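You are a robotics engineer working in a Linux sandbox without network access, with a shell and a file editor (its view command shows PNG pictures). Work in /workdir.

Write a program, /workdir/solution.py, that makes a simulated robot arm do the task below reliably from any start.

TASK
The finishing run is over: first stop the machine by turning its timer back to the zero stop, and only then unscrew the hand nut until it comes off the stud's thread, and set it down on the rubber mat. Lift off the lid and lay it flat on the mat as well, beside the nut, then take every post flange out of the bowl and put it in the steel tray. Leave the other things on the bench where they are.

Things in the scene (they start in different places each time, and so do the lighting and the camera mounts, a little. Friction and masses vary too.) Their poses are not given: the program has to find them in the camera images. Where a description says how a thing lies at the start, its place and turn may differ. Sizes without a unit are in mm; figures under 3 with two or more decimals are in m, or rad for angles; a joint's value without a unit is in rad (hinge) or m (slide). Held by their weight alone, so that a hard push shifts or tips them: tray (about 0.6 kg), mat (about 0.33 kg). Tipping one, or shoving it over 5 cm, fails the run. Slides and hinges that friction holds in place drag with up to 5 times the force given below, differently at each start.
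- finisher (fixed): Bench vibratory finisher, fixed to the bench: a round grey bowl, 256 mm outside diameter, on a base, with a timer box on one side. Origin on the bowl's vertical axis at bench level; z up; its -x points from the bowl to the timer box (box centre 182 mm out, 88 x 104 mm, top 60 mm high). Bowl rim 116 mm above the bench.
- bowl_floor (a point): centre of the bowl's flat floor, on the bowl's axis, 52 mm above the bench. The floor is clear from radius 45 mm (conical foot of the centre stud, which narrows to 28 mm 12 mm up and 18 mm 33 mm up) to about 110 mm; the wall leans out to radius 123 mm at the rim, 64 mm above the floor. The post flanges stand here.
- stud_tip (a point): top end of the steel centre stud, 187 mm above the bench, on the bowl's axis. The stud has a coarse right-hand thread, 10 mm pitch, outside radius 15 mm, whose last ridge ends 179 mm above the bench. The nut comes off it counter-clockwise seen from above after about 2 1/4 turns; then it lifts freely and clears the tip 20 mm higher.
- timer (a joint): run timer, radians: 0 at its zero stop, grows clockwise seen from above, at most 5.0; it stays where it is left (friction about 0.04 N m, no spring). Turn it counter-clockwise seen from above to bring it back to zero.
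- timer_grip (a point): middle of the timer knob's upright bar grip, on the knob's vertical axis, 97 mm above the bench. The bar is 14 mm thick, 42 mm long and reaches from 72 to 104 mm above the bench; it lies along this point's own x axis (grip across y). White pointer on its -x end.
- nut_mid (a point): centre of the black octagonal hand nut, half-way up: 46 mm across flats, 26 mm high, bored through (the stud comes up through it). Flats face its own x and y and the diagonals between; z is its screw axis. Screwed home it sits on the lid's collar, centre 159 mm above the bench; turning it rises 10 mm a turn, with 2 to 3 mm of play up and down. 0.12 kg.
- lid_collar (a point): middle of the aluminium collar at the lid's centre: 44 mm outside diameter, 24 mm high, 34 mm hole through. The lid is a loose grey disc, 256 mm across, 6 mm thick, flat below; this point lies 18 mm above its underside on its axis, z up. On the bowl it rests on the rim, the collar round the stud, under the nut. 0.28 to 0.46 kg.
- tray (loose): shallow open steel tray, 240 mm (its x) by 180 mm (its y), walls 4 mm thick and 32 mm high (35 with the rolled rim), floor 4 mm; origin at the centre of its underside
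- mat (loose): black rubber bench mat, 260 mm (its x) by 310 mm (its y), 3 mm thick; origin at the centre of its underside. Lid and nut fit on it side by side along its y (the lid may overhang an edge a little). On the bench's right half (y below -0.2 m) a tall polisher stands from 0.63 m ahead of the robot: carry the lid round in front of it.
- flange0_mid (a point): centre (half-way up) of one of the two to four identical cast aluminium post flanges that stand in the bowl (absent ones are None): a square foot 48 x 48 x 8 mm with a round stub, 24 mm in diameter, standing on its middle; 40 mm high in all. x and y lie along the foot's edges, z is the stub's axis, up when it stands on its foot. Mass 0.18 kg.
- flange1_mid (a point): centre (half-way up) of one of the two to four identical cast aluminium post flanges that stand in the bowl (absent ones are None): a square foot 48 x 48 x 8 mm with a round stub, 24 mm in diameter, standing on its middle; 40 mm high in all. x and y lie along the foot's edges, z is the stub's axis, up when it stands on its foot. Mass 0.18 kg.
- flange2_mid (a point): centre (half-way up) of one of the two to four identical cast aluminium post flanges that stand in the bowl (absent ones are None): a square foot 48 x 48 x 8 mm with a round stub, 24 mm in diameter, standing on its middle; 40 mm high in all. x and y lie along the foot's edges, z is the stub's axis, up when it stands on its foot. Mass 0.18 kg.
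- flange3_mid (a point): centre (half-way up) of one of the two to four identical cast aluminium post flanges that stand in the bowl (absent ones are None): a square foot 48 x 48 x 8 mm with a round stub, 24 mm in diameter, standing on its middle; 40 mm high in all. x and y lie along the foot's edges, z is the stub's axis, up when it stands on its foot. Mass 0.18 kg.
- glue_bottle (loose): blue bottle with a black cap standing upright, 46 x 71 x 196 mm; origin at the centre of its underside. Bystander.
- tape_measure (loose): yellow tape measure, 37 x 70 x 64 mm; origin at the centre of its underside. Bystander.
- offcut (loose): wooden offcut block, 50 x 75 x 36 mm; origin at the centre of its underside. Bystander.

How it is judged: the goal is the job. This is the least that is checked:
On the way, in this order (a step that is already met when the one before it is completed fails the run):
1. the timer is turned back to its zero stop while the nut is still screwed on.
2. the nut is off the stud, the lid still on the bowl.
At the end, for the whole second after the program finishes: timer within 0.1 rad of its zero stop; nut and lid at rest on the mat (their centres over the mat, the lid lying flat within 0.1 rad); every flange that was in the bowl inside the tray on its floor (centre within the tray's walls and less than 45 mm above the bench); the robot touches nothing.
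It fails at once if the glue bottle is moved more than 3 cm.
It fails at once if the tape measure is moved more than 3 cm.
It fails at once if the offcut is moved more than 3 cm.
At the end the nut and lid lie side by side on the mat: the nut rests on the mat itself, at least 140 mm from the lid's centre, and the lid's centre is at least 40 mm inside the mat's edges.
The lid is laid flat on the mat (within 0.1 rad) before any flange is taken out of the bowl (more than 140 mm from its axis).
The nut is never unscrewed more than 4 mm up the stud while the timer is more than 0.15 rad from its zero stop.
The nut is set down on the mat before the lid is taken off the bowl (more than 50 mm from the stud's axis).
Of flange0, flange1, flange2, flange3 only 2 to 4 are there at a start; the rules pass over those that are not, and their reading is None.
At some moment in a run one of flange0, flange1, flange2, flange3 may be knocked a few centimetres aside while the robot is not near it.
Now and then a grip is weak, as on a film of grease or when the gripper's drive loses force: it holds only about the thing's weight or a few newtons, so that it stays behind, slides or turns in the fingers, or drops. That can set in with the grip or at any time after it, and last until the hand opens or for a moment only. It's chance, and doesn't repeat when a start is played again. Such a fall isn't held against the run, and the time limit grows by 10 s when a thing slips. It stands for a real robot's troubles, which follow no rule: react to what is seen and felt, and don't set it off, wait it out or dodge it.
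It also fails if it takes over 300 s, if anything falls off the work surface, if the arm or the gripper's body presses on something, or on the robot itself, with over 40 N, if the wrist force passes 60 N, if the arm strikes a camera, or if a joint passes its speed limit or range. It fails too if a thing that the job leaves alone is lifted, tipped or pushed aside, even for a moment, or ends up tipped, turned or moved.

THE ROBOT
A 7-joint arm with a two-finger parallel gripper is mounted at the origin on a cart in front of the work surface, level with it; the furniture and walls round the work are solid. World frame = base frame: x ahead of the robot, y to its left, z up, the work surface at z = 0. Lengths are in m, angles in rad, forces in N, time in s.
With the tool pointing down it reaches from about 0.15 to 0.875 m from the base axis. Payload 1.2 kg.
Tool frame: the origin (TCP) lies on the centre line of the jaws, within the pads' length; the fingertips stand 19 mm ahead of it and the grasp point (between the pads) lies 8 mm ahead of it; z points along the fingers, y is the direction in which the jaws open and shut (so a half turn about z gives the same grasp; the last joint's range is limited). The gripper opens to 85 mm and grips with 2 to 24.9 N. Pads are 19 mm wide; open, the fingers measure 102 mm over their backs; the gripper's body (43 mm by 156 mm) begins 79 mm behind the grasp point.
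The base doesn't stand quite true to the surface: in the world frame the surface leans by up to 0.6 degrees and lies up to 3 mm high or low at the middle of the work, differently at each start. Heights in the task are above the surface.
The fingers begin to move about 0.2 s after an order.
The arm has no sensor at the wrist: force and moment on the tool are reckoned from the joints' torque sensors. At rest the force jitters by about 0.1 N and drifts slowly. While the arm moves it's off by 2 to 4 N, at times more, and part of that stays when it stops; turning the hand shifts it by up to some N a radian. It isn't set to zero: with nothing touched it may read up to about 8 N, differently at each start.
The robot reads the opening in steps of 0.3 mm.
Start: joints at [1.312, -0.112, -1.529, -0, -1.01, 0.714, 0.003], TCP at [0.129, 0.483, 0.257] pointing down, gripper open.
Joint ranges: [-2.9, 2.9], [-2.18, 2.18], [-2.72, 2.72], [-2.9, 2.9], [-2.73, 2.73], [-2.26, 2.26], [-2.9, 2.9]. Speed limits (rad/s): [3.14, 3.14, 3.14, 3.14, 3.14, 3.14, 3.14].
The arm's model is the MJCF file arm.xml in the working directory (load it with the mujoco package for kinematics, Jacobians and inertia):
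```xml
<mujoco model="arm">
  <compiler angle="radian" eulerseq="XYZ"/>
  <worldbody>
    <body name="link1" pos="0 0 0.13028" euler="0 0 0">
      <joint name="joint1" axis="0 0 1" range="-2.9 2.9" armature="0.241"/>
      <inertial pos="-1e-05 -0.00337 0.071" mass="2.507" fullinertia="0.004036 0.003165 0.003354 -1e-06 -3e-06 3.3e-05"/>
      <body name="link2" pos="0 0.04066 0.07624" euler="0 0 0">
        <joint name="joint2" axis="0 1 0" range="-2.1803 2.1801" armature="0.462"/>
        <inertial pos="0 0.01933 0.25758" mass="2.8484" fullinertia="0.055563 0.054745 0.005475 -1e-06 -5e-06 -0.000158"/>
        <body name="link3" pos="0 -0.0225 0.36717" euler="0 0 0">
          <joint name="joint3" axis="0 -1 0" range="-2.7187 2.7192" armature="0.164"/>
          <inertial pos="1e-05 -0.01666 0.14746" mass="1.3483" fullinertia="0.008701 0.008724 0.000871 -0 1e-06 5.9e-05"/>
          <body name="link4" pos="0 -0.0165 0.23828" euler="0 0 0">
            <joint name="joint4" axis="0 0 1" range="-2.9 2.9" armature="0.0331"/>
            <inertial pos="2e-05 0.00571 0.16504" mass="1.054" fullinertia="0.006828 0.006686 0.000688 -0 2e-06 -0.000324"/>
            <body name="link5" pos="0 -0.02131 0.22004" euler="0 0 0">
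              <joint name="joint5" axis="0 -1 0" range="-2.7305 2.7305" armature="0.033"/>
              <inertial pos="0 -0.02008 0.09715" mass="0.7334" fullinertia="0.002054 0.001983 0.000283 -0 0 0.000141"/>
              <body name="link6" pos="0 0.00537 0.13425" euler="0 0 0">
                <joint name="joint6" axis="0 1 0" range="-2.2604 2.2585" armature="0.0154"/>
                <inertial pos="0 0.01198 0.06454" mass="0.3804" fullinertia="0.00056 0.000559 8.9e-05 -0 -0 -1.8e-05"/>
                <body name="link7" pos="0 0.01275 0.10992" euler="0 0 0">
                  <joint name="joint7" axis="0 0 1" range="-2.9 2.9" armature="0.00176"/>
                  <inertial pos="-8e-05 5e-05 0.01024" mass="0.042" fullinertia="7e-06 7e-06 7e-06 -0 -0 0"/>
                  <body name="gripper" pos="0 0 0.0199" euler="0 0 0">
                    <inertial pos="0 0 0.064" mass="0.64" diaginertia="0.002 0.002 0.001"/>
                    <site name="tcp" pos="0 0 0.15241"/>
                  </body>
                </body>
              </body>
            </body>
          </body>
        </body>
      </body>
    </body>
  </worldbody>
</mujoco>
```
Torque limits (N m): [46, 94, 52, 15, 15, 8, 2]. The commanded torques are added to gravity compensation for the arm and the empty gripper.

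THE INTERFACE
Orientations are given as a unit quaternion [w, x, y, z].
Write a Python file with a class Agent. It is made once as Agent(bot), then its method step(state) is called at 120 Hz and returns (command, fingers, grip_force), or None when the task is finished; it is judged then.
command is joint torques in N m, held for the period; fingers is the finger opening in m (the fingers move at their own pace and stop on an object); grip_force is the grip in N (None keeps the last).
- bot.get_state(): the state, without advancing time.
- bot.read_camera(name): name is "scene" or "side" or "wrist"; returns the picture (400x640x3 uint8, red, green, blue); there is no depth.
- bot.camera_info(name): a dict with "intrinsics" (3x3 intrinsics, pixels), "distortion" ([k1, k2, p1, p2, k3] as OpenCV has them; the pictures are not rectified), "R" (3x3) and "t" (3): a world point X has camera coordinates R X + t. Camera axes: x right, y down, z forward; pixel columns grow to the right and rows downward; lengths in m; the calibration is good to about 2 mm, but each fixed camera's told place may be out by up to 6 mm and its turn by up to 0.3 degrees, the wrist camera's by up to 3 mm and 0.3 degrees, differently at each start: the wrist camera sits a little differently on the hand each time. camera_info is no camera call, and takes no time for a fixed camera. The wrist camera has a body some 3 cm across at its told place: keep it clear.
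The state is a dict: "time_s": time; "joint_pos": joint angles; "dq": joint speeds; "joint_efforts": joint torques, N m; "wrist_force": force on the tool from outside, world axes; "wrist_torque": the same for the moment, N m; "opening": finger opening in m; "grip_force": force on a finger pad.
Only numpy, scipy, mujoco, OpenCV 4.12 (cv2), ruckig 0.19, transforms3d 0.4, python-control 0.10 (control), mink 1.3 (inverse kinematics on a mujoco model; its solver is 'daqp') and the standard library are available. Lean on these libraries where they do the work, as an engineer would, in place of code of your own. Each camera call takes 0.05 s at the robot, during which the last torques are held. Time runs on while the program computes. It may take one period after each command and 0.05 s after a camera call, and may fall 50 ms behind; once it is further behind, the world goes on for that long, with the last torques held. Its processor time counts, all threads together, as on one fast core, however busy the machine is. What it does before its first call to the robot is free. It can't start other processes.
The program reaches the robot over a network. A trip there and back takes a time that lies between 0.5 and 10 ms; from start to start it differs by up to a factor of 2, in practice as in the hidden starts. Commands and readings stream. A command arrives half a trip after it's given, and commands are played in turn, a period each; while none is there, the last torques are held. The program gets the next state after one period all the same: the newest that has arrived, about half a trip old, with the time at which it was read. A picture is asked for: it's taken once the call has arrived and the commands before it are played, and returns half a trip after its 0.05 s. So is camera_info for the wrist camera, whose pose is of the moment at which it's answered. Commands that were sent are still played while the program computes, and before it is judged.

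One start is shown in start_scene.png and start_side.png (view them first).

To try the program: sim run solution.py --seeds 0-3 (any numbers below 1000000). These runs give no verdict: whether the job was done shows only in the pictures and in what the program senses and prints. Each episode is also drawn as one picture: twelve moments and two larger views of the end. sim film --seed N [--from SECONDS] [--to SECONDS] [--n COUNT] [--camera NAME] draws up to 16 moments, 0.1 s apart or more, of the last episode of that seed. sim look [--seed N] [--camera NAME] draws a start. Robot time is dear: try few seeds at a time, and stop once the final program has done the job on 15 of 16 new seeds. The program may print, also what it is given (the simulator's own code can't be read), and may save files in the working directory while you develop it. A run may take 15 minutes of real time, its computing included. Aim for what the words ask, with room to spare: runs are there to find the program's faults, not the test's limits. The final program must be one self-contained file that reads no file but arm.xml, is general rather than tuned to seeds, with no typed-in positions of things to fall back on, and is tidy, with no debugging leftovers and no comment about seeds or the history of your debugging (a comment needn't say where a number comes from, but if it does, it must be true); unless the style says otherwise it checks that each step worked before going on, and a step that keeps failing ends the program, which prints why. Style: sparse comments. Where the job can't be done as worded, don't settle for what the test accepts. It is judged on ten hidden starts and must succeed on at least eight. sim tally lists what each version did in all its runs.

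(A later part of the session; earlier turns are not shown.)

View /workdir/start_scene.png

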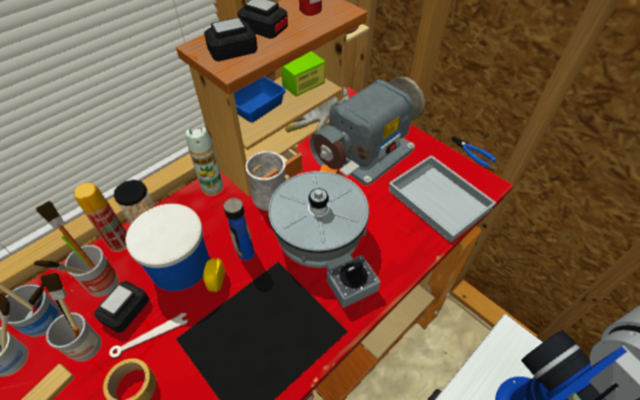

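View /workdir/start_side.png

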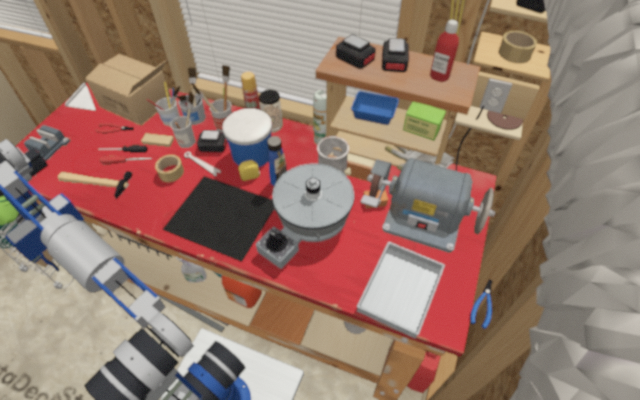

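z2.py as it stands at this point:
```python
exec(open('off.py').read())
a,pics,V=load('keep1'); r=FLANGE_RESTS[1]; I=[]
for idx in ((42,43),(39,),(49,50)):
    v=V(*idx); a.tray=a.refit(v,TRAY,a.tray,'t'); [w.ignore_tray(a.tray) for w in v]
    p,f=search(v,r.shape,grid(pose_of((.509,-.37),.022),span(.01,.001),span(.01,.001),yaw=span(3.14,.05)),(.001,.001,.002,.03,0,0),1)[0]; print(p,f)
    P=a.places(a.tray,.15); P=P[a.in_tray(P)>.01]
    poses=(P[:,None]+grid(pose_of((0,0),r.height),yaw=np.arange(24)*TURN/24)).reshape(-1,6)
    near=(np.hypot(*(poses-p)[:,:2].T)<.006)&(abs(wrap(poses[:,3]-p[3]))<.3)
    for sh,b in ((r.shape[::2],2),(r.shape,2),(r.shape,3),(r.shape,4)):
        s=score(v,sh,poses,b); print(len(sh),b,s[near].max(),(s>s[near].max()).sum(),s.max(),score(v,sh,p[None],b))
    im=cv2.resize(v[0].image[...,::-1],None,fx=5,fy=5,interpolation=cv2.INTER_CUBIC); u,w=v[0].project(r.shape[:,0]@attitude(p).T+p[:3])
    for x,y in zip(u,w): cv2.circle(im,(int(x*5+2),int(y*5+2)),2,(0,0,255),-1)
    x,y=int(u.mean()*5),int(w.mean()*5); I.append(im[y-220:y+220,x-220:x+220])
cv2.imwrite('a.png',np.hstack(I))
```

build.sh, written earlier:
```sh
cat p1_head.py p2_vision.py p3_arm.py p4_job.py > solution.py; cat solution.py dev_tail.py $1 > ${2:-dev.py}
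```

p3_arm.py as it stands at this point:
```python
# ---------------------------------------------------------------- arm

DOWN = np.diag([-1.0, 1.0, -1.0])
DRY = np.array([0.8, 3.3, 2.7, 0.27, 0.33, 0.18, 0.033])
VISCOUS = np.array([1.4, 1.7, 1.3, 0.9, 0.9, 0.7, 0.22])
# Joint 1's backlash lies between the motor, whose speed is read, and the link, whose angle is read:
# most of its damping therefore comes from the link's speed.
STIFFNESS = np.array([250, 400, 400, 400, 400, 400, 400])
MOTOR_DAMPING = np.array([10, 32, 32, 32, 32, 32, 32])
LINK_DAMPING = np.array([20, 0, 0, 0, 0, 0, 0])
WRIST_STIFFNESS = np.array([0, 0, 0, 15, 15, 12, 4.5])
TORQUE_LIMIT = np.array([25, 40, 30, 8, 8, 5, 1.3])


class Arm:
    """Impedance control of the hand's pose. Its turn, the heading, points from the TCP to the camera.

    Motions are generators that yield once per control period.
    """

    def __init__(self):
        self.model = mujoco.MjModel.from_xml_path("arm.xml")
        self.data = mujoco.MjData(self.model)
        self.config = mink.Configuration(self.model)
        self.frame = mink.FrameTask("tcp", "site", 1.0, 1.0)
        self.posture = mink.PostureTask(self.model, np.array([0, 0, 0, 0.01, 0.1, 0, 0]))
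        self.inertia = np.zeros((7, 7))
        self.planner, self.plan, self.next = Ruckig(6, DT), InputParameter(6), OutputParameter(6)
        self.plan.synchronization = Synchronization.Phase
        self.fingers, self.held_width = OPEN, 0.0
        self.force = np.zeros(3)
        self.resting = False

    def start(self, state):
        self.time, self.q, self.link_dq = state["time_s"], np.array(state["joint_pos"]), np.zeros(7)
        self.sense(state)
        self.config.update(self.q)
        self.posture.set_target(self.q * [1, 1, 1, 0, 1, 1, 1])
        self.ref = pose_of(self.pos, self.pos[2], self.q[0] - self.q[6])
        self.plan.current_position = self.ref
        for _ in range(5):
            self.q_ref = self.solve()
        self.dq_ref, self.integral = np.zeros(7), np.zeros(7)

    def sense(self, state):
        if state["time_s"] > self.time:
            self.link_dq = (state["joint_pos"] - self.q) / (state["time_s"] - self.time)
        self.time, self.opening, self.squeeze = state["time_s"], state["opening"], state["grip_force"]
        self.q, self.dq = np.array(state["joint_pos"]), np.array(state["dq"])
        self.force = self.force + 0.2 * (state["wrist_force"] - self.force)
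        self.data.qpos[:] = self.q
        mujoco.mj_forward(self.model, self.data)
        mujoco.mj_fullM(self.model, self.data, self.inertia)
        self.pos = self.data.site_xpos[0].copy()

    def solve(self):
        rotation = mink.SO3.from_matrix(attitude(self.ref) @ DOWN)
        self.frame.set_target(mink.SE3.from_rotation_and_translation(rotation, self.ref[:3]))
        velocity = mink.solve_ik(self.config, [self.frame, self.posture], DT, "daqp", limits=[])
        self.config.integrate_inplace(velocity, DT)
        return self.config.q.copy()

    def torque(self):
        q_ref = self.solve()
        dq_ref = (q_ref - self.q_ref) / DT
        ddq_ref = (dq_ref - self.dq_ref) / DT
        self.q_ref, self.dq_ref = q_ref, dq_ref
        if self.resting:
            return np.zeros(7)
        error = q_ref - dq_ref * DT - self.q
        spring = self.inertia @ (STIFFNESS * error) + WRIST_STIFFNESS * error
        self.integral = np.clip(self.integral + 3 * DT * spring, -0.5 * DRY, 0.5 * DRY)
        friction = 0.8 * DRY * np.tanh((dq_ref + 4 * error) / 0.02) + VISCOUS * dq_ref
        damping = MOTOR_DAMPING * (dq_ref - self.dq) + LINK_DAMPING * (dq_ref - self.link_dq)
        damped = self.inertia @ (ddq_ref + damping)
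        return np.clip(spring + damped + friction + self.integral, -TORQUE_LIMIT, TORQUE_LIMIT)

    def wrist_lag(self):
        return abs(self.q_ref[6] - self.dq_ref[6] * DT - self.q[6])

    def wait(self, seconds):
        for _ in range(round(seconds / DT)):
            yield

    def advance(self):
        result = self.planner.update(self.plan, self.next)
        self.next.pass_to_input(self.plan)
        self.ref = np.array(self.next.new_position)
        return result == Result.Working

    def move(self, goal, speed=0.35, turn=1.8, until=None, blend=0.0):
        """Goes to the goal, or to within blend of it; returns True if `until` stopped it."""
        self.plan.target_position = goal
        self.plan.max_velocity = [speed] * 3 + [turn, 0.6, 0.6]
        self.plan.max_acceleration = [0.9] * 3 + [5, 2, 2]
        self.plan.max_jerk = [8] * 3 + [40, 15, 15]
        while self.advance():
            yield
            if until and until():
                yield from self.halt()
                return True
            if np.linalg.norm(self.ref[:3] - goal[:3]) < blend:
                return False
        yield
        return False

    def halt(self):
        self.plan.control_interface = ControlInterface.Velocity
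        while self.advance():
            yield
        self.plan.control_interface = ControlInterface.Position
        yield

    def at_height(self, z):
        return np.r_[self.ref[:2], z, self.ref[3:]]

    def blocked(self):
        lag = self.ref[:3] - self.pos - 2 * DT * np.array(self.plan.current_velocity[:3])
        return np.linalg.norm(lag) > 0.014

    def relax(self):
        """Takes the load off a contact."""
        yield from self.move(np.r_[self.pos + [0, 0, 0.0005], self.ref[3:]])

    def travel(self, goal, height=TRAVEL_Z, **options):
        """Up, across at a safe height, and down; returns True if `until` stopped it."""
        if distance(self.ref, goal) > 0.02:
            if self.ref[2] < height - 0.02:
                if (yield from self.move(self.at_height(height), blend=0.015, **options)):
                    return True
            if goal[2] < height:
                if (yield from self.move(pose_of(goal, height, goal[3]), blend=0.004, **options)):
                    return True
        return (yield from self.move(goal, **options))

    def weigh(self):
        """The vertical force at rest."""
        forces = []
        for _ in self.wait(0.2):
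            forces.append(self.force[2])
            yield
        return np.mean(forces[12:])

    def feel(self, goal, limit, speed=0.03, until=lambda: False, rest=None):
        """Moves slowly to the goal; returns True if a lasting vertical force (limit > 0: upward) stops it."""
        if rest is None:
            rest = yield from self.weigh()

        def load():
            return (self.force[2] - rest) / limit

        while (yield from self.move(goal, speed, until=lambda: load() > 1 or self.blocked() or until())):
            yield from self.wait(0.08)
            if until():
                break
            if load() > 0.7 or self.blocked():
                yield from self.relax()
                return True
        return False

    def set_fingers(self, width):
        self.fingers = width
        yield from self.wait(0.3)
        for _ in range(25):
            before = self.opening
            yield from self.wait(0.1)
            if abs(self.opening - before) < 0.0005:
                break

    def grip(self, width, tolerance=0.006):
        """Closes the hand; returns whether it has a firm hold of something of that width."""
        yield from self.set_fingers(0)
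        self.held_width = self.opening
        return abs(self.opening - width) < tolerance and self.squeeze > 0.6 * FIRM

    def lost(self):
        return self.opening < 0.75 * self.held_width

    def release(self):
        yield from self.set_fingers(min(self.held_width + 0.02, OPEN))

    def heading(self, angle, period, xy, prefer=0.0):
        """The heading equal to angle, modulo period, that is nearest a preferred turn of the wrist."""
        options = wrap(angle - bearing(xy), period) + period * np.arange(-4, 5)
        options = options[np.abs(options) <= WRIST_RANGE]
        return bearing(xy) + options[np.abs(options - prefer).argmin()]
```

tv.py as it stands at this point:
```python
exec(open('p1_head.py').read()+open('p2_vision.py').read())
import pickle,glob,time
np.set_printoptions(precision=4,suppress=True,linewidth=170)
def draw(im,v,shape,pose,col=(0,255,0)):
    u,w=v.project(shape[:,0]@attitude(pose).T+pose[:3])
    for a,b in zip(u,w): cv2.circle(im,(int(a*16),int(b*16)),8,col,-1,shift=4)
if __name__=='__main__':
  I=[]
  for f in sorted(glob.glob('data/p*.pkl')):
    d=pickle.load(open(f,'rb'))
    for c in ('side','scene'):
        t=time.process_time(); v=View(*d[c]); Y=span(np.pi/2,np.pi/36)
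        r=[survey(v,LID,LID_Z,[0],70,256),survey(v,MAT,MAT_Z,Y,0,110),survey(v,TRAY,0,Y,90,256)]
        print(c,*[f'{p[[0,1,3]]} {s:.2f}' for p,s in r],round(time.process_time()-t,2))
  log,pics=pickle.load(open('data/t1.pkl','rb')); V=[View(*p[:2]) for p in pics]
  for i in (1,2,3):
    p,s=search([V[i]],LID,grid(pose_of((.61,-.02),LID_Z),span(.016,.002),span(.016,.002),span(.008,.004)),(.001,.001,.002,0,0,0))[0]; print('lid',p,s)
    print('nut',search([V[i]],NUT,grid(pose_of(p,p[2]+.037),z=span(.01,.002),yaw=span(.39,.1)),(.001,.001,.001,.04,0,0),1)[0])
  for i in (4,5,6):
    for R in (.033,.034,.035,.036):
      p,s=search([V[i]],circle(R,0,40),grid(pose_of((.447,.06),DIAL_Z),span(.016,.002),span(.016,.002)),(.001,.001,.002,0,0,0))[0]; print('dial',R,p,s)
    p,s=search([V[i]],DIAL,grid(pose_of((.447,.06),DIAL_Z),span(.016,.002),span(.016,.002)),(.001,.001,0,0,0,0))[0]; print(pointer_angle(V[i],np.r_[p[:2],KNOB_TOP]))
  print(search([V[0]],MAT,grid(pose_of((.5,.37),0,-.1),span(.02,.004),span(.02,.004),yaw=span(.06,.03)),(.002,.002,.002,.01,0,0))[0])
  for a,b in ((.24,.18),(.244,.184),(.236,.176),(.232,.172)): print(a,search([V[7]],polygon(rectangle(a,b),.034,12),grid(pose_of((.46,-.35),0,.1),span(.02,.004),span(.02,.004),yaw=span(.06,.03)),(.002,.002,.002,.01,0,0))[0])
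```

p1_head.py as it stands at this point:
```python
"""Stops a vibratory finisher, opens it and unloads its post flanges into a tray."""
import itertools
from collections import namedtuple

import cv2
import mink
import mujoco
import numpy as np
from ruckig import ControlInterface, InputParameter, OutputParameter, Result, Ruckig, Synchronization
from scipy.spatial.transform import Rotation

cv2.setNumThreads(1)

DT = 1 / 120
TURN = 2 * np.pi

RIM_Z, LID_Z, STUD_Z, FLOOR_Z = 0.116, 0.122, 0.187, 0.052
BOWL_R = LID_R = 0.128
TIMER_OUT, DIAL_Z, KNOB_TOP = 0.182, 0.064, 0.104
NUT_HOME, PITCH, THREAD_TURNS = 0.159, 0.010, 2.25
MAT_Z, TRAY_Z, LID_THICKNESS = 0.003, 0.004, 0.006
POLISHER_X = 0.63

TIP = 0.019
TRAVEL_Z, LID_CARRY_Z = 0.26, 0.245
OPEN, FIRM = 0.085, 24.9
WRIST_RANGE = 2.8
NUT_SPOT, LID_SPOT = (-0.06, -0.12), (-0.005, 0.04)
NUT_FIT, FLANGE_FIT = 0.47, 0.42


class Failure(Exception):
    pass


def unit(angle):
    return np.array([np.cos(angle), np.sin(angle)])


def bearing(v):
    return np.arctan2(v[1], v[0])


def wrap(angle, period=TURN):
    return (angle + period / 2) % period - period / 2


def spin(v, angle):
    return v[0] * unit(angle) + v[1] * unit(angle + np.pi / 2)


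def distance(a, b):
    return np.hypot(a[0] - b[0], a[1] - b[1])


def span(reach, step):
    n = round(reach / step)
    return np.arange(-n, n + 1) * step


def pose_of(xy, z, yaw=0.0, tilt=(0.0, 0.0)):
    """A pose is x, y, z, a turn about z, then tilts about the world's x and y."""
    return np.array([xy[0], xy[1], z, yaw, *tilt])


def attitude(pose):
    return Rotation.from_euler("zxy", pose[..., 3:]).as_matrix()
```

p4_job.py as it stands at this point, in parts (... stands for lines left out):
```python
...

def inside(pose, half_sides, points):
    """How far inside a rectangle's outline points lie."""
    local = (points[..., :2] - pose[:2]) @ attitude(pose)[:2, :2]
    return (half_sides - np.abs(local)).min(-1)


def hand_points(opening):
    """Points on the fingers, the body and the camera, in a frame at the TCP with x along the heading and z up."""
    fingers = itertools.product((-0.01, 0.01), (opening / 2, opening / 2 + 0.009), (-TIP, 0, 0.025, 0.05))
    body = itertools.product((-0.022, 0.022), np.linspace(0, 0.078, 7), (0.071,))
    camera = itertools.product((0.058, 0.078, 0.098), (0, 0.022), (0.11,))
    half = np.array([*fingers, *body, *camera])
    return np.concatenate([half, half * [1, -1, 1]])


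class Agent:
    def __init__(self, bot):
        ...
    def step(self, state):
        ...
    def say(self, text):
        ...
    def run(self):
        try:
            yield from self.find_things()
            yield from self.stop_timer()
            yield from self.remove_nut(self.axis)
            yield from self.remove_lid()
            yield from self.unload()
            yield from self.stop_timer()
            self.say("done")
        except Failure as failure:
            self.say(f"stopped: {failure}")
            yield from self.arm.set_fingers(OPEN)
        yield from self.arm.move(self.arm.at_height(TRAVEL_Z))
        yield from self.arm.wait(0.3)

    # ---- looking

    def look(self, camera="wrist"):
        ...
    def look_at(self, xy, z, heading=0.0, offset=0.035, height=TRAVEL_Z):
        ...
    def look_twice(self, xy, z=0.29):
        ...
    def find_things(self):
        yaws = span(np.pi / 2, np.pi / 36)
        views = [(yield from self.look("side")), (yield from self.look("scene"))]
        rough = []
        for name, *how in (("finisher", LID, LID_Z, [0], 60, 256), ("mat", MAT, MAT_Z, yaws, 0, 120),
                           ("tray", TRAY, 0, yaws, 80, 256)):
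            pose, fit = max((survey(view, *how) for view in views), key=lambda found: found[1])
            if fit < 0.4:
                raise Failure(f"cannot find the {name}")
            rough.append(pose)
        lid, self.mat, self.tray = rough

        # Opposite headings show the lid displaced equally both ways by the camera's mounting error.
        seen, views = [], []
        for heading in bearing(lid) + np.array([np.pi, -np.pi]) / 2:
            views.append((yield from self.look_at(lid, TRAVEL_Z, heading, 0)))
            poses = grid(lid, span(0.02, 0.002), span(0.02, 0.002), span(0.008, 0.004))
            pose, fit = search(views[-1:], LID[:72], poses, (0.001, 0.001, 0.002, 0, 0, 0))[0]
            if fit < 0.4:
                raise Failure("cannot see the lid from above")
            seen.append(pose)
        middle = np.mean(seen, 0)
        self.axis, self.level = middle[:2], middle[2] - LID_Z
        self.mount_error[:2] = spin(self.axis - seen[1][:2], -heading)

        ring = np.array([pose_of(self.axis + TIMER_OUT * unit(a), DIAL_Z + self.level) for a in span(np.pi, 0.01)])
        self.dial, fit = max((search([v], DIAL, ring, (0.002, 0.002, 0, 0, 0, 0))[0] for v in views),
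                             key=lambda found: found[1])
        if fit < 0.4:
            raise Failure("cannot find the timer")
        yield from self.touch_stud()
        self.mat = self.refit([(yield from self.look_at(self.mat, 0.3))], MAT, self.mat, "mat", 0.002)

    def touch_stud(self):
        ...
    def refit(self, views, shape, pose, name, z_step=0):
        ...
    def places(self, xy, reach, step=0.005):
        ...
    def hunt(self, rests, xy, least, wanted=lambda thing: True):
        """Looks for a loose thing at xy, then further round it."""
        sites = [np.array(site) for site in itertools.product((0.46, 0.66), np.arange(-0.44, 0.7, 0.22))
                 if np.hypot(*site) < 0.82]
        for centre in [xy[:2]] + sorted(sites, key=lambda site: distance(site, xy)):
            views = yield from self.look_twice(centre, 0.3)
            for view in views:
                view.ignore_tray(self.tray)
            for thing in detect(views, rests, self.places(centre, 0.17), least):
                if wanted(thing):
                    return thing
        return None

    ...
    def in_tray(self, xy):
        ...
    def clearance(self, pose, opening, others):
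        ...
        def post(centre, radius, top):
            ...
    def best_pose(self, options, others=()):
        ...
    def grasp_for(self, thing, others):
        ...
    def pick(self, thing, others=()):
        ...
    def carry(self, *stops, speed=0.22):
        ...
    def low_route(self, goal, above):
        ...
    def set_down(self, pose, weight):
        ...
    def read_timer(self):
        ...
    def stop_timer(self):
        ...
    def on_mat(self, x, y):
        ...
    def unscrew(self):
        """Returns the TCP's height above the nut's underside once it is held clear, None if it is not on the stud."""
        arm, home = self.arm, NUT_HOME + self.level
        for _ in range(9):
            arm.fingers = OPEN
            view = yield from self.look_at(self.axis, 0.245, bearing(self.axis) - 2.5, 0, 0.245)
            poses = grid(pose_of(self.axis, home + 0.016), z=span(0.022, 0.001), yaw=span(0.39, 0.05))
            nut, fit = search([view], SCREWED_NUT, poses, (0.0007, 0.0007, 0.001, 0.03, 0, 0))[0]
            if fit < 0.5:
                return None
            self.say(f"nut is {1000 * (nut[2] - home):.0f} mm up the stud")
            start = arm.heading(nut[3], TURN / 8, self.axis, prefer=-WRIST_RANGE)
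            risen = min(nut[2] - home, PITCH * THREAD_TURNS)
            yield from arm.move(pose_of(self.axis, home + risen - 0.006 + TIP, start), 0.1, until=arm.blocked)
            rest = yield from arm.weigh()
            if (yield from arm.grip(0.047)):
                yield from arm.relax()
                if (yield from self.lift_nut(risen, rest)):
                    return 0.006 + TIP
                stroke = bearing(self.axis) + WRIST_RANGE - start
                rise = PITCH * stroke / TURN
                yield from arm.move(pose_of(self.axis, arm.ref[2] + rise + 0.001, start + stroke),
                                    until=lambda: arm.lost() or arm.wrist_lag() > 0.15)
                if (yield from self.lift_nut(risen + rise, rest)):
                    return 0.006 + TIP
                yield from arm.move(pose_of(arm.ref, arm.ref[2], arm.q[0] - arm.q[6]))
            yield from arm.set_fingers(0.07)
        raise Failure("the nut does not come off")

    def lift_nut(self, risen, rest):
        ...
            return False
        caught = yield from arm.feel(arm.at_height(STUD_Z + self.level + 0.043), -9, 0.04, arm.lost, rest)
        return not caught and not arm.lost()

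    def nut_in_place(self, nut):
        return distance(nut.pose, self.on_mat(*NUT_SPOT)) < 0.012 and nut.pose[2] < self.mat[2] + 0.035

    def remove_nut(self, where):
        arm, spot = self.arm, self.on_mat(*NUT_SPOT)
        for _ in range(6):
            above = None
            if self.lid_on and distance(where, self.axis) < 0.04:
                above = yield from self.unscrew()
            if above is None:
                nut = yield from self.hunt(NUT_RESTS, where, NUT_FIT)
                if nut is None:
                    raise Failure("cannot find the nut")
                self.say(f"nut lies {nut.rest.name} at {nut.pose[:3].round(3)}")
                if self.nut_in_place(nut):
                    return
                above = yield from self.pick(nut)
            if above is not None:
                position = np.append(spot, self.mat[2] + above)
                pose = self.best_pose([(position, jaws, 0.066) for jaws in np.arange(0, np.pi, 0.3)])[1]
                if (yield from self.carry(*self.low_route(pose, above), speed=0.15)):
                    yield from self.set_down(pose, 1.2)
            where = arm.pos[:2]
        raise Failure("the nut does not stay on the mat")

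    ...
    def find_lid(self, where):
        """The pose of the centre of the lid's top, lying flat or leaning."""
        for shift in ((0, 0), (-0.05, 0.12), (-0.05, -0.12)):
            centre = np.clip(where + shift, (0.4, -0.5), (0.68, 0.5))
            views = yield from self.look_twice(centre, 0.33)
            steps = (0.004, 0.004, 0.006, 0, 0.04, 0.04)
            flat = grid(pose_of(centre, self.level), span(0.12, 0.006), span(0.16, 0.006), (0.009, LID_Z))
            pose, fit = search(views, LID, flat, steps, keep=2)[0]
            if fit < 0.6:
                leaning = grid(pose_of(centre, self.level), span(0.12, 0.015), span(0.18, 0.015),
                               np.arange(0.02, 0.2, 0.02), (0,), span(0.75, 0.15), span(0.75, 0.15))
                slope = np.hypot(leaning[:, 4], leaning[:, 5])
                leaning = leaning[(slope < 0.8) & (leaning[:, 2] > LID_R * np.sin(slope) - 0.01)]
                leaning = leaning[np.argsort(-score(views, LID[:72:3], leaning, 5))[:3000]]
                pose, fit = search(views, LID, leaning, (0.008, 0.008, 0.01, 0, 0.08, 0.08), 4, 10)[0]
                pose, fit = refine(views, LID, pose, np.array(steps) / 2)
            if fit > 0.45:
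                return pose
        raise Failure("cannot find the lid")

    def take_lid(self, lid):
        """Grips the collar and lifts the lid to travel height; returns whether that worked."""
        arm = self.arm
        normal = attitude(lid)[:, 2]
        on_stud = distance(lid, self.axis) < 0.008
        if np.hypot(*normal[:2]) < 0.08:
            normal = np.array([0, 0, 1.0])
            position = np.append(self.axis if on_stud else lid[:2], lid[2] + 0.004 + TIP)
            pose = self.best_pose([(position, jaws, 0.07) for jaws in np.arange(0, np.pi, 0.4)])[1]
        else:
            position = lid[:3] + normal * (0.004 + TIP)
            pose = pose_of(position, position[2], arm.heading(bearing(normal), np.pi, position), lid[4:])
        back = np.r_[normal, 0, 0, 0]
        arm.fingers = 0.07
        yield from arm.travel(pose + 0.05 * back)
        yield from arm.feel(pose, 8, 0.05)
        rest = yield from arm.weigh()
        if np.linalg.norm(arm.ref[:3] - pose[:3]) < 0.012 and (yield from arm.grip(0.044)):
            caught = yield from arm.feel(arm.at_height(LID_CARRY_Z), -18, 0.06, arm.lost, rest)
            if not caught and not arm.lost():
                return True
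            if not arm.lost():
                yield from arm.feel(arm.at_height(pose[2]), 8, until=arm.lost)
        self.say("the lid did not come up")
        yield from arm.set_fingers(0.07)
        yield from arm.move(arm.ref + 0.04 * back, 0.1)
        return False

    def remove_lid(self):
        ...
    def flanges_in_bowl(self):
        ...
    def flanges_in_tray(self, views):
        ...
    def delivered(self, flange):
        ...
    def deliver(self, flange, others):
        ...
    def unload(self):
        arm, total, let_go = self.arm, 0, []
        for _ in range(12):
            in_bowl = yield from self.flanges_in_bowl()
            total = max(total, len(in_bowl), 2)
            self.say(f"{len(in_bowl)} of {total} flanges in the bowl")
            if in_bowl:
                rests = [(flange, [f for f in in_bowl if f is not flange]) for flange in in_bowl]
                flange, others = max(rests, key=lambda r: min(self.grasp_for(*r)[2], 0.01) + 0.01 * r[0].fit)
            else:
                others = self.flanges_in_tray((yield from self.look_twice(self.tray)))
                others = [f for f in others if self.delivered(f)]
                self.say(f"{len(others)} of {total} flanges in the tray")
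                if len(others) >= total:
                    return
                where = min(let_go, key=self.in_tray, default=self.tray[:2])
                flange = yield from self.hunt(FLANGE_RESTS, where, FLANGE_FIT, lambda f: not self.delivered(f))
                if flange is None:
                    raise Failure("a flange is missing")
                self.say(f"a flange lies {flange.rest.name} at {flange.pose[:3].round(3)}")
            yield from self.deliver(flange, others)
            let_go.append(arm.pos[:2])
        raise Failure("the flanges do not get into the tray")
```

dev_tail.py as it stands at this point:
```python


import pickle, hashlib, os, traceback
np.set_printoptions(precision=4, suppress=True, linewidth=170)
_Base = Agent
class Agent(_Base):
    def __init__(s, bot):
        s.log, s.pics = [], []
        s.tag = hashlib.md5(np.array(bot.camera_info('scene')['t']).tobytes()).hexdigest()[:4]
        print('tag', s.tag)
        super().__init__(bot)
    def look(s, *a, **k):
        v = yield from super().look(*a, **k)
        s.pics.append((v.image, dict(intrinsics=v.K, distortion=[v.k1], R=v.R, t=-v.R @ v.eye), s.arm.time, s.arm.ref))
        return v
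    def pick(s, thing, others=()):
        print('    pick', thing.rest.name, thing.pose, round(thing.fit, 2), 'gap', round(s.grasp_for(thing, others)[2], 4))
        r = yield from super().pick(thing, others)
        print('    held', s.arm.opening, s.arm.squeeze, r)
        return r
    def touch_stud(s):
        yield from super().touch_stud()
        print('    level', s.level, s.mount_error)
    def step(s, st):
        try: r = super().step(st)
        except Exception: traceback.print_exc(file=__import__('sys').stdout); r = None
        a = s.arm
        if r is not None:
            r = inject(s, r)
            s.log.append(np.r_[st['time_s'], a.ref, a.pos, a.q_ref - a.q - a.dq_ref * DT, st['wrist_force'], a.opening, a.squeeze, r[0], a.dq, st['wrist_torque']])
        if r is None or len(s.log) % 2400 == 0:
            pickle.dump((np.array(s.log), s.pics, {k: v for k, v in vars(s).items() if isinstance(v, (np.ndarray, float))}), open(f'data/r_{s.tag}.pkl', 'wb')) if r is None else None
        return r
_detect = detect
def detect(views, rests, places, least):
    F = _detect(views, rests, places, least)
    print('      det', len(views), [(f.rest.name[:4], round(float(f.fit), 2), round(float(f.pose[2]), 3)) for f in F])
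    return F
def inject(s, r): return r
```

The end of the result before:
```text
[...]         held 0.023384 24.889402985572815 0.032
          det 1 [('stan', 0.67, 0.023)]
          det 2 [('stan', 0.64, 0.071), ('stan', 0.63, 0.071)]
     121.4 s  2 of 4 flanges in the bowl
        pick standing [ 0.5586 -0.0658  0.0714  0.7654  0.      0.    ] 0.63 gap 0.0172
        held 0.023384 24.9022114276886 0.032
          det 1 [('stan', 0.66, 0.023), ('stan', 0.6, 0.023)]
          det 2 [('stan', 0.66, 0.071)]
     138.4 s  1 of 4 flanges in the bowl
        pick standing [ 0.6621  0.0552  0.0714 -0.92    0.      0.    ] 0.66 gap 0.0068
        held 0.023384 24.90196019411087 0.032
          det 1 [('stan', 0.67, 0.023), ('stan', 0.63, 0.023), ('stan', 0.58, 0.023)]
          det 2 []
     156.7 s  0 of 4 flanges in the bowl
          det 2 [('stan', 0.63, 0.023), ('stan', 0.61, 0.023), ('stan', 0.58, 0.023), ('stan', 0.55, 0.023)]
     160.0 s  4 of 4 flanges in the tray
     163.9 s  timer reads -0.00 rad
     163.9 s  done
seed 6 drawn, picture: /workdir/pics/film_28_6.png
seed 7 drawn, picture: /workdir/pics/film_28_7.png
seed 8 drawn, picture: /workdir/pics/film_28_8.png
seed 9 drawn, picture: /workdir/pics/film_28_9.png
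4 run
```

```bash
cd /workdir; wc -l p?_*.py; python - <<'E'
s=open('p3_arm.py').read()
a=s.index("    def advance"); b=s.index("    def move(")
s=s[:a]+'''    def advance(self):
        try:
            result = self.planner.update(self.plan, self.next)
        except RuckigError:
            # Rounding errors can make it impossible to synchronise the axes.
            self.plan.synchronization = Synchronization.No
            result = self.planner.update(self.plan, self.next)
        self.next.pass_to_input(self.plan)
        self.ref = np.array(self.next.new_position)
        return result == Result.Working

'''+s[b:]
s=s.replace("        self.plan.synchronization = Synchronization.Phase\n","")
s=s.replace("        self.plan.target_position = goal\n","""        if distance(self.ref, goal) > 0.05:
            turn = min(turn, 1.4)
        self.plan.target_position = goal
        self.plan.synchronization = Synchronization.Phase
""")
open('p3_arm.py','w').write(s)
s=open('p1_head.py').read().replace("Result, Ruckig, Synchronization","Result, Ruckig, RuckigError, Synchronization"); open('p1_head.py','w').write(s)
s=open('p4_job.py').read()
s=s.replace("""            steps = (0.004, 0.004, 0.006, 0, 0.04, 0.04)
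""","")
s=s.replace("""search(views, LID, flat, steps, keep=2)[0]
            if fit < 0.6:
""","""search(views, LID, flat, (0.003, 0.003, 0.004, 0, 0, 0), keep=2)[0]
            if fit < 0.62:
""")
s=s.replace("""                pose, fit = search(views, LID, leaning, (0.008, 0.008, 0.01, 0, 0.08, 0.08), 4, 10)[0]
                pose, fit = refine(views, LID, pose, np.array(steps) / 2)
""","""                rough = search(views, LID, leaning, (0.008, 0.008, 0.01, 0, 0.08, 0.08), 4, 10)[0][0]
                tilted, better = max((refine(views, LID, start, (0.002, 0.002, 0.003, 0, 0.03, 0.03))
                                      for start in (pose, rough)), key=lambda found: found[1])
                if better > fit + 0.08:
                    pose, fit = tilted, better
""")
s=s.replace("""            if fit < 0.5:
                return None
""","""            if fit < 0.6:
                perched = grid(pose_of(self.axis, home + 0.024), span(0.009, 0.003), span(0.009, 0.003),
                               span(0.006, 0.003), span(0.3, 0.2), span(0.6, 0.2), span(0.6, 0.2))
                nut, fit = max((nut, fit), search([view], SCREWED_NUT, perched, (0.0015,) * 3 + (0.1,) * 3)[0],
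                               key=lambda found: found[1])
            if fit < 0.52:
                return None
""")
s=s.replace("distance(where, self.axis) < 0.04","distance(where, self.axis) < 0.09")
s=s.replace("""            yield from self.arm.set_fingers(OPEN)
""","")
s=s.replace("""        yield from self.arm.wait(0.3)

""","""        yield from self.arm.wait(0.3)
        self.arm.resting = True
        yield from self.arm.wait(0.1)

""")
s=s.replace("""self.say(f"nut is {1000 * (nut[2] - home):.0f} mm up the stud")""","""self.say(f"nut is {1000 * (nut[2] - home):.0f} mm up the stud")""")
open('p4_job.py','w').write(s)
s=open('dev_tail.py').read()
s=s.replace("round(float(f.pose[2]), 3))","*(1000 * f.pose[:3]).round().astype(int).tolist())")
s=s.replace("def inject(s, r)","""_search = search
def search(views, shape, *a, **k):
    r = _search(views, shape, *a, **k)
    name = [n for n in ('LID', 'MAT', 'TRAY', 'DIAL', 'SCREWED_NUT') if globals()[n] is shape]
    FITS.append(f'{(name or ["-"])[0][:3]}{r[0][1]:.2f}')
    return r
FITS = []
def inject(s, r)""")
s=s.replace("        return r\n_detect","        if r is None: print(*FITS)\n        return r\n_detect")
open('dev_tail.py','w').write(s)
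E
sh build.sh; cat > z2.py <<'E'
exec(open('off.py').read())
for tag in ('059e','5193','fcbf','keep1'):
  a,pics,V=load(tag)
  for i,p in enumerate(pics):
    if abs(p[3][2]-.33)<.001 and abs(pics[i+1][3][2]-.33)<.001:
        v=V(i,i+1); c=(p[3][:2]+pics[i+1][3][:2])/2+[.035,0]
        def lt(*_):
            return v; yield
        a.look_twice=lt; t=time.time()
        flat = grid(pose_of(c, a.level), span(0.12, 0.006), span(0.16, 0.006), (0.009, LID_Z))
        f=search(v, LID, flat, (0.003, 0.003, 0.004, 0, 0, 0), keep=2)[0][1]
        try: next(a.find_lid(c))
        except StopIteration as e: print(tag,i,round(f,2),e.value,round(time.time()-t,1))
        if distance(c,a.axis)<.02:
            home=NUT_HOME+a.level
            perched = grid(pose_of(a.axis, home + 0.024), span(0.009, 0.003), span(0.009, 0.003),span(0.006, 0.003), span(0.3, 0.2), span(0.6, 0.2), span(0.6, 0.2))
            poses = grid(pose_of(a.axis, home + 0.016), z=span(0.022, 0.001), yaw=span(0.39, 0.05)); t=time.time()
            print('   no nut',search(v[:1], SCREWED_NUT, poses, (0.0007, 0.0007, 0.001, 0.03, 0, 0))[0][1],search(v[:1], SCREWED_NUT, perched, (0.0015,) * 3 + (0.1,) * 3)[0][1],time.time()-t)
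from ruckig import *
arm=Arm(); arm.start(dict(time_s=0,joint_pos=np.array([1.312, -0.112, -1.529, -0, -1.01, 0.714, 0.003]),dq=np.zeros(7),opening=0,grip_force=0,wrist_force=np.zeros(3)))
arm.ref=arm.plan.current_position = [0.4114871820156424, -0.2169793100842904, 0.1718655387609818, 1.570796326794897, 0, 0]
arm.plan.current_velocity = [-5.551115123125783e-17, 0, 6.938893903907228e-18, 4.440892098500626e-16, 0, 0]
print(len(list(arm.move(np.array([0.4114871820156424, -0.2169793100842905, 0.1718655387609818, 1.570796326794897, 0, 0]),.22,1.5))),arm.plan.synchronization)
# stress
rng=np.random.default_rng(0); bad=0
for k in range(4000):
    g=arm.ref+np.r_[rng.normal(size=4)*rng.choice([0,1e-16,1e-9,1e-4,.02,.1],4),0,0]; c=[0]; n=rng.choice([5,30,10**6])
    def u(): c[0]+=1; return c[0]>n
    try: list(arm.move(g,rng.choice([.03,.22,.35]),until=u,blend=rng.choice([0,.015])))
    except Exception as e: bad+=1; arm.plan.control_interface=ControlInterface.Position; print(str(e)[:100])
print('bad',bad)
E
python z2.py
```

```text
   69 p1_head.py
  242 p2_vision.py
  188 p3_arm.py
  503 p4_job.py
 1002 total
059e 13 0.77 [ 0.6298 -0.0151  0.126   0.      0.      0.    ] 0.1
   no nut 0.6405836113280386 0.5832285513456577 0.281404972076416
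059e 14 0.18 [ 0.4738 -0.3776  0.0112  0.     -0.0163  0.    ] 1.5
059e 15 0.86 [ 0.4737 -0.3781  0.0135  0.      0.      0.    ] 0.1
5193 12 0.79 [0.6197 0.0277 0.1244 0.     0.     0.    ] 0.1
   no nut 0.6467594125193667 0.5918590906015964 0.31377410888671875
Traceback (most recent call last):
  File "/workdir/z2.py", line 12, in <module>
    try: next(a.find_lid(c))
         ~~~~^^^^^^^^^^^^^^^
  File "<string>", line 910, in find_lid
Failure: cannot find the lid
```

```bash
cd /workdir; cat > z3.py <<'E'
exec(open('off.py').read())
for f in sorted(glob.glob('data/r_*.pkl')):
  a,pics,V=load(f[7:-4]); out=[]
  for i,p in enumerate(pics):
    if distance(p[3],a.axis)<.06 and i>1 and (abs(p[3][2]-.245)<.001 or abs(p[3][2]-.33)<.001 or (p[3][2]==.26 and f[7:11]=='0872' and i==11)):
        v=V(i)[0]; d=np.dstack(np.meshgrid(span(.026,.001),span(.026,.001),0)).reshape(-1,1,3)
        c=v.colours(np.r_[a.axis,NUT_HOME+a.level+.012]+d).min(2)
        l=v.colours(np.r_[a.axis,LID_Z+a.level]+circle(.07,0,60)[:,None,0]).min(2)
        out.append(f'{"N" if p[3][2]==.245 else "-"}{np.percentile(c,12):.0f}/{np.percentile(l,75):.0f}')
  print(f,*out)
E
python z3.py; sed -i 's/abs(pics\[i+1\]\[3\]\[2\]-.33)<.001/abs(pics[i+1][3][2]-.33)<.001 and distance(p[3],pics[i+1][3])<.08/' z2.py; python z2.py
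```

```text
data/r_059e.pkl -25/180 N23/182 -14/183 -159/215 -155/206
data/r_0872.pkl -97/180
data/r_09bb.pkl -33/200 -30/194 N20/193 -98/210 -102/207
data/r_0c0c.pkl -49/218 -40/219 -20/221 -117/216 -112/213
data/r_5193.pkl -22/216 -21/217 -19/218 -107/228 -97/219
data/r_5559.pkl -23/166 N20/166 -15/166
data/r_8daa.pkl -49/229 -48/229 N48/230 N45/231 -137/214 -125/227
data/r_9b5e.pkl N54/199 -53/199 -49/198 -151/196 -171/195
data/r_fcbf.pkl -78/204 -69/204 N67/206 -169/204 -158/196
data/r_keep1.pkl -49/218 -40/219 -20/221 -117/216 -112/213
059e 13 0.77 [ 0.6298 -0.0151  0.126   0.      0.      0.    ] 0.1
   no nut 0.6405836113280386 0.5832285513456577 0.3012402057647705
059e 15 0.86 [ 0.4737 -0.3781  0.0135  0.      0.      0.    ] 0.1
5193 12 0.79 [0.6197 0.0277 0.1244 0.     0.     0.    ] 0.1
   no nut 0.6467594125193667 0.5918590906015964 0.304088830947876
5193 14 0.83 [0.4797 0.3835 0.0139 0.     0.     0.    ] 0.1
fcbf 12 0.78 [ 0.612  -0.0061  0.1224  0.      0.      0.    ] 0.1
   no nut 0.5598052182996897 0.5872505089579382 0.3381354808807373
fcbf 14 0.88 [0.4873 0.3779 0.0084 0.     0.     0.    ] 0.1
keep1 18 0.81 [0.6186 0.0192 0.1223 0.     0.     0.    ] 0.1
   no nut 0.5694951899361911 0.549926738538376 0.27582812309265137
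keep1 20 0.74 [0.5189 0.2825 0.0308 0.     0.     0.    ] 0.1
keep1 21 0.52 [0.5054 0.3756 0.0098 0.     0.     0.    ] 1.5
keep1 22 0.91 [0.5061 0.3759 0.0113 0.     0.     0.    ] 0.1
1 Synchronization.No
bad 0
```

```bash
cd /workdir; python - <<'E'
s=open('p4_job.py').read()
s=s.replace("""            if fit < 0.52:
                return None
""","""            if fit < 0.4:
                return None
""")
s=s.replace("risen = min(nut[2] - home, PITCH * THREAD_TURNS)","risen = np.clip(nut[2] - home, -0.002, PITCH * THREAD_TURNS)")
s=s.replace("""            yield from arm.move(pose_of(self.axis, home + risen - 0.006 + TIP, start), 0.1, until=arm.blocked)
            rest = yield from arm.weigh()
            if (yield from arm.grip(0.047)):
""","""            rest = yield from arm.weigh()
            yield from arm.feel(pose_of(self.axis, home + risen - 0.006 + TIP, start), 12, 0.08, rest=rest)
            rest = yield from arm.weigh()
            if (yield from arm.grip(0.047)):
""".replace("""            rest = yield from arm.weigh()
            yield from arm.feel(pose_of(self.axis, home + risen - 0.006 + TIP, start), 12, 0.08, rest=rest)""","""            yield from arm.feel(pose_of(self.axis, home + risen - 0.006 + TIP, start), 12, 0.08)"""))
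s=s.replace("""            yield from arm.set_fingers(0.07)
        raise Failure("the nut does not come off")""","""            yield from arm.set_fingers(0.07)
            if arm.held_width < 0.036:
                return None
        raise Failure("the nut does not come off")""")
a=s.index("    def remove_nut"); b=s.index("                self.say(f\"nut lies")
s=s[:a]+'''    def remove_nut(self, where=None):
        """Gets the nut to its place on the mat, from the stud or from where it was let go."""
        arm, spot = self.arm, self.on_mat(*NUT_SPOT)
        for _ in range(6):
            nut = above = None
            if where is not None:
                nut = yield from self.hunt(NUT_RESTS, [where], NUT_FIT)
            if nut is None and self.lid_on:
                above = yield from self.unscrew()
            if above is None:
                nut = nut or (yield from self.hunt(NUT_RESTS, sweep(arm.pos if where is None else where), NUT_FIT))
                if nut is None:
                    raise Failure("cannot find the nut")
'''+s[b:]
s=s.replace("self.remove_nut(self.axis)","self.remove_nut()")
a=s.index("    def hunt"); b=s.index("            views = yield from self.look_twice(centre, 0.3)")
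s=s[:a]+'''    def hunt(self, rests, sites, least, wanted=lambda thing: True):
        """Looks for a loose thing round each of the sites in turn."""
        for centre in sites:
'''+s[b:]
s=s.replace("self.hunt(FLANGE_RESTS, where, FLANGE_FIT,","self.hunt(FLANGE_RESTS, sweep(where), FLANGE_FIT,")
s=s.replace("def hand_points",'''def sweep(xy):
    """Sites from which to search the bench within reach, starting at xy."""
    sites = [np.array(site) for site in itertools.product((0.46, 0.66), np.arange(-0.44, 0.7, 0.22))]
    return [xy[:2]] + sorted((s for s in sites if np.hypot(*s) < 0.82), key=lambda s: distance(s, xy))


def hand_points''')
open('p4_job.py','w').write(s)
E
sh build.sh
mk(){ (echo "DROPS=$2"; cat inj_base.py) > /tmp/inj.py; sh build.sh /tmp/inj.py $1; }
mk inj1.py "[('remove_nut','z',.017),('remove_lid','z',.04),('unload','z',.04),('unload','xy',.09)]"
mk inj2.py "[('remove_nut','z',.035),('remove_lid','xy',.12),('unload','z',.075),('unload','xy',.17)]"
mk inj3.py "[('remove_nut','xy',.10),('remove_lid','xy',.03),('unload','xy',.04),('unload','xy',.26)]"
sim run inj1.py --seeds 8 > o1 & sim run inj2.py --seeds 10 > o2 & sim run inj3.py --seeds 11 > o3; wait; cat o1 o2 o3
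```

```text
seed 8: ran (179.98 s, 8.25 s of it while the program computed)
  peaks (forces smoothed over 0.04 s; joint_speed as a share of its limit): {'wrist_N': 9.75, 'joint_speed': 0.65}
  printed:
    tag 5559
        level -0.00013778898773049442 [ 0.0042 -0.0001  0.0027]
      13.6 s  timer reads 3.03 rad
      22.3 s  timer reads 0.48 rad
      29.3 s  timer reads -0.03 rad
      32.3 s  nut is -2 mm up the stud
      42.5 s  nut is 4 mm up the stud
      52.9 s  nut is 13 mm up the stud
        INJECT 59.0 ('remove_nut', 'z', 0.017) [0.6229 0.0174 0.2027]
      64.7 s  nut is 22 mm up the stud
          det 2 [('flat', 0.75, 415, -218, 17)]
      77.4 s  nut lies flat at [ 0.415 -0.218  0.017]
      80.8 s  lid lies at [0.624 0.017 0.123], tilted 0.00 rad
        INJECT 85.2 ('remove_lid', 'z', 0.04) [0.6223 0.016  0.1867]
      86.2 s  the lid did not come up
      89.7 s  lid lies at [0.624 0.017 0.123], tilted 0.00 rad
     104.6 s  lid lies at [ 0.461 -0.378  0.011], tilted 0.00 rad
          det 2 [('flat', 0.76, 415, -217, 17)]
     106.8 s  nut lies flat at [ 0.415 -0.217  0.017]
          det 2 [('stan', 0.69, 574, -42, 72), ('stan', 0.65, 701, 20, 72), ('stan', 0.64, 561, 66, 72)]
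     110.1 s  3 of 3 flanges in the bowl
        pick standing [ 0.5744 -0.0421  0.0719  1.0618  0.      0.    ] 0.69 gap 0.014
        held 0.023384 24.901481866836548 0.032
        INJECT 117.3 ('unload', 'z', 0.04) [ 0.5723 -0.0432  0.1249]
     118.4 s  it slipped out of the hand
          det 2 [('stan', 0.67, 561, 66, 72), ('stan', 0.67, 700, 21, 72), ('stan', 0.63, 578, -36, 72)]
     121.4 s  3 of 3 flanges in the bowl
        pick standing [ 0.5614  0.0664  0.0719 -0.55    0.      0.    ] 0.67 gap 0.0172
        held 0.023384 24.898611903190613 0.032
        INJECT 129.8 ('unload', 'xy', 0.09) [0.5321 0.1536 0.1928]
          det 1 [('on i', 0.63, 568, 341, 22)]
     131.2 s  it slipped out of the hand
          det 2 [('stan', 0.67, 701, 20, 72), ('stan', 0.61, 579, -37, 72)]
     134.4 s  2 of 3 flanges in the bowl
        pick standing [ 0.5794 -0.0371  0.0719  1.1272  0.      0.    ] 0.61 gap 0.0171
        held 0.023384 24.89951580762863 0.032
          det 1 [('on i', 0.57, 566, 338, 22)]
          det 2 [('stan', 0.65, 701, 20, 72)]
     152.4 s  1 of 3 flanges in the bowl
        pick standing [0.7009 0.0199 0.0719 0.1118 0.     0.    ] 0.65 gap 0.0073
        held 0.023384 24.900417923927307 0.032
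          det 1 [('stan', 0.57, 422, 355, 24)]
          det 2 []
     170.8 s  0 of 3 flanges in the bowl
          det 2 [('on i', 0.64, 571, 339, 22), ('stan', 0.55, 435, 276, 24), ('stan', 0.53, 424, 354, 24)]
     174.2 s  3 of 3 flanges in the tray
     177.6 s  timer reads -0.02 rad
     177.6 s  done
    LID0.68 LID0.72 MAT0.78 MAT0.86 TRA0.80 TRA0.72 -0.73 -0.71 DIA0.44 DIA0.58 MAT0.88 DIA0.81 DIA0.80 DIA0.81 SCR0.88 SCR0.86 SCR0.86 SCR0.86 LID0.78 LID0.81 LID0.76 -0.69 -0.64 TRA0.91 -0.70 TRA0.85 -0.74 TRA0.83 TRA0.92 DIA0.82
seed 8 drawn, picture: /workdir/pics/film_29_8.png
1 run
seed 10: ran (177.27 s, 9.22 s of it while the program computed)
  peaks (forces smoothed over 0.04 s; joint_speed as a share of its limit): {'wrist_N': 9.51, 'joint_speed': 0.63}
  printed:
    tag 50c1
        level 0.0017419592157617847 [ 0.004  -0.0022  0.003 ]
      13.3 s  timer reads 3.20 rad
      21.7 s  timer reads 0.66 rad
      28.9 s  timer reads -0.00 rad
      32.0 s  nut is -2 mm up the stud
      42.0 s  nut is 1 mm up the stud
      52.6 s  nut is 11 mm up the stud
        INJECT 59.1 ('remove_nut', 'z', 0.035) [0.6258 0.0203 0.221 ]
      60.0 s  it slipped out of the hand
          det 2 []
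      67.0 s  nut is 19 mm up the stud
          det 2 [('flat', 0.73, 407, -207, 17)]
      79.8 s  nut lies flat at [ 0.407 -0.207  0.017]
      83.2 s  lid lies at [0.626 0.02  0.123], tilted 0.00 rad
        INJECT 89.2 ('remove_lid', 'xy', 0.12) [ 0.549  -0.0734  0.2447]
      90.3 s  it slipped out of the hand
      92.3 s  lid lies at [ 0.467 -0.206  0.032], tilted 0.00 rad
     107.8 s  lid lies at [ 0.462 -0.372  0.012], tilted 0.00 rad
          det 2 [('flat', 0.74, 401, -207, 17)]
     110.0 s  nut lies flat at [ 0.401 -0.207  0.017]
          det 2 [('stan', 0.63, 570, 61, 74), ('stan', 0.59, 694, -21, 74)]
     113.5 s  2 of 2 flanges in the bowl
        pick standing [0.5702 0.0612 0.0737 0.8972 0.     0.    ] 0.63 gap 0.0142
        held 0.023384 24.896261394023895 0.032000000000000015
     120.5 s  it slipped out of the hand
          det 2 [('stan', 0.63, 570, 61, 74), ('stan', 0.63, 694, -22, 74)]
     123.9 s  2 of 2 flanges in the bowl
        pick standing [0.5697 0.0612 0.0737 0.9118 0.     0.    ] 0.63 gap 0.0148
        held 0.023384 24.89807277917862 0.032000000000000015
        INJECT 131.0 ('unload', 'z', 0.075) [0.5697 0.0631 0.1614]
     132.0 s  it slipped out of the hand
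          det 2 [('stan', 0.63, 578, 79, 74), ('stan', 0.62, 694, -21, 74)]
     135.5 s  2 of 2 flanges in the bowl
        pick standing [0.5777 0.0787 0.0737 1.1272 0.     0.    ] 0.63 gap 0.0162
        held 0.023384 24.896200597286224 0.032000000000000015
        INJECT 143.7 ('unload', 'xy', 0.17) [0.5387 0.2469 0.2007]
          det 1 [('stan', 0.69, 512, 377, 26)]
     145.1 s  it slipped out of the hand
          det 2 [('stan', 0.61, 694, -22, 74)]
     148.5 s  1 of 2 flanges in the bowl
        pick standing [ 0.6937 -0.0218  0.0737 -0.4382  0.      0.    ] 0.61 gap 0.007
        held 0.023384 24.892357885837555 0.032000000000000015
          det 1 [('stan', 0.7, 513, 378, 26)]
          det 2 []
     167.4 s  0 of 2 flanges in the bowl
          det 2 [('stan', 0.56, 432, 417, 26), ('stan', 0.55, 513, 377, 26)]
     170.9 s  2 of 2 flanges in the tray
     174.8 s  timer reads -0.00 rad
     174.8 s  done
    LID0.62 LID0.68 MAT0.80 MAT0.85 TRA0.77 TRA0.63 -0.78 -0.72 DIA0.51 DIA0.66 MAT0.89 DIA0.84 DIA0.86 DIA0.85 SCR0.88 SCR0.88 SCR0.89 SCR0.89 LID0.82 LID0.69 LID0.84 -0.67 -0.67 -0.72 TRA0.86 -0.68 TRA0.73 TRA0.90 DIA0.85
seed 10 drawn, picture: /workdir/pics/film_31_10.png
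1 run
seed 11: ran (192.48 s, 20.57 s of it while the program computed)
  peaks (forces smoothed over 0.04 s; joint_speed as a share of its limit): {'wrist_N': 9.81, 'joint_speed': 0.64}
  printed:
    tag 0d2f
        level -0.0025886462491680473 [0.0048 0.0021 0.0022]
      13.3 s  timer reads 3.56 rad
      23.5 s  timer reads 0.06 rad
      29.6 s  timer reads -0.01 rad
      32.4 s  nut is -4 mm up the stud
      42.5 s  nut is 1 mm up the stud
      53.0 s  nut is 9 mm up the stud
        INJECT 61.1 ('remove_nut', 'xy', 0.1) [0.5506 0.0746 0.17  ]
      62.2 s  it slipped out of the hand
          det 2 [('on i', 0.52, 465, 249, 20)]
      65.5 s  nut lies on its side at [0.465 0.249 0.02 ]
        pick on its side [0.4651 0.2493 0.0203 0.8454 0.     0.    ] 0.52 gap 0.0826
        held 0.04582 24.898853302001953 0.029
          det 2 [('on i', 0.53, 403, 203, 20)]
      80.8 s  nut lies on its side at [0.403 0.203 0.02 ]
      84.3 s  lid lies at [0.626 0.007 0.118], tilted 0.00 rad
        INJECT 90.1 ('remove_lid', 'xy', 0.03) [0.6052 0.0288 0.2454]
      91.2 s  it slipped out of the hand
      93.3 s  lid lies at [0.524 0.25  0.003], tilted 0.00 rad
     109.6 s  lid lies at [0.472 0.362 0.002], tilted 0.00 rad
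          det 2 []
          det 2 []
          det 2 []
          det 2 []
          det 2 []
          det 2 []
          det 2 [('on i', 0.49, 696, 43, 72), ('on i', 0.49, 758, -147, 23)]
     131.2 s  nut lies on its side at [0.696 0.043 0.072]
        pick on its side [0.6965 0.043  0.0724 5.4778 0.     0.    ] 0.49 gap 0.004
     135.5 s  it is not where it was
        held 0.084688 0.0 None
          det 2 [('on i', 0.49, 697, 59, 72)]
     139.0 s  nut lies on its side at [0.697 0.059 0.072]
        pick on its side [0.6973 0.0593 0.0724 0.7454 0.     0.    ] 0.49 gap 0.0007
     142.9 s  it is not where it was
        held 0.084688 0.0 None
          det 2 []
          det 2 []
          det 2 [('on i', 0.49, 697, 43, 72), ('on i', 0.48, 758, -147, 23)]
     151.8 s  nut lies on its side at [0.697 0.043 0.072]
        pick on its side [0.6965 0.043  0.0724 5.4978 0.     0.    ] 0.49 gap 0.004
     156.2 s  it is not where it was
        held 0.084688 0.0 None
          det 2 [('on i', 0.5, 698, 60, 72)]
     159.7 s  nut lies on its side at [0.698 0.06  0.072]
        pick on its side [0.6976 0.0596 0.0724 0.7654 0.     0.    ] 0.5 gap -0.0002
     163.8 s  it is not where it was
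        held 0.084688 0.0 None
          det 2 []
          det 2 []
          det 2 [('on i', 0.48, 697, 43, 72), ('on i', 0.48, 758, -147, 23)]
     172.8 s  nut lies on its side at [0.697 0.043 0.072]
        pick on its side [0.6965 0.043  0.0724 5.4978 0.     0.    ] 0.48 gap 0.004
     176.9 s  it is not where it was
        held 0.084688 0.0 None
          det 2 [('on i', 0.5, 699, 59, 72)]
     180.4 s  nut lies on its side at [0.699 0.059 0.072]
        pick on its side [0.6989 0.0588 0.0724 0.7654 0.     0.    ] 0.5 gap -0.004
     189.3 s  no firm grip
        held 0.064148 0.0 None
     190.8 s  stopped: the nut does not stay on the mat
    LID0.69 LID0.73 MAT0.81 MAT0.62 TRA0.75 TRA0.83 -0.79 -0.80 DIA0.69 DIA0.53 MAT0.89 DIA0.83 DIA0.83 DIA0.84 SCR0.88 SCR0.88 SCR0.87 -0.51 LID0.84 LID0.91 LID0.82 -0.34 -0.32 -0.35 -0.29 -0.34 -0.40
seed 11 drawn, picture: /workdir/pics/film_30_11.png
1 run
```

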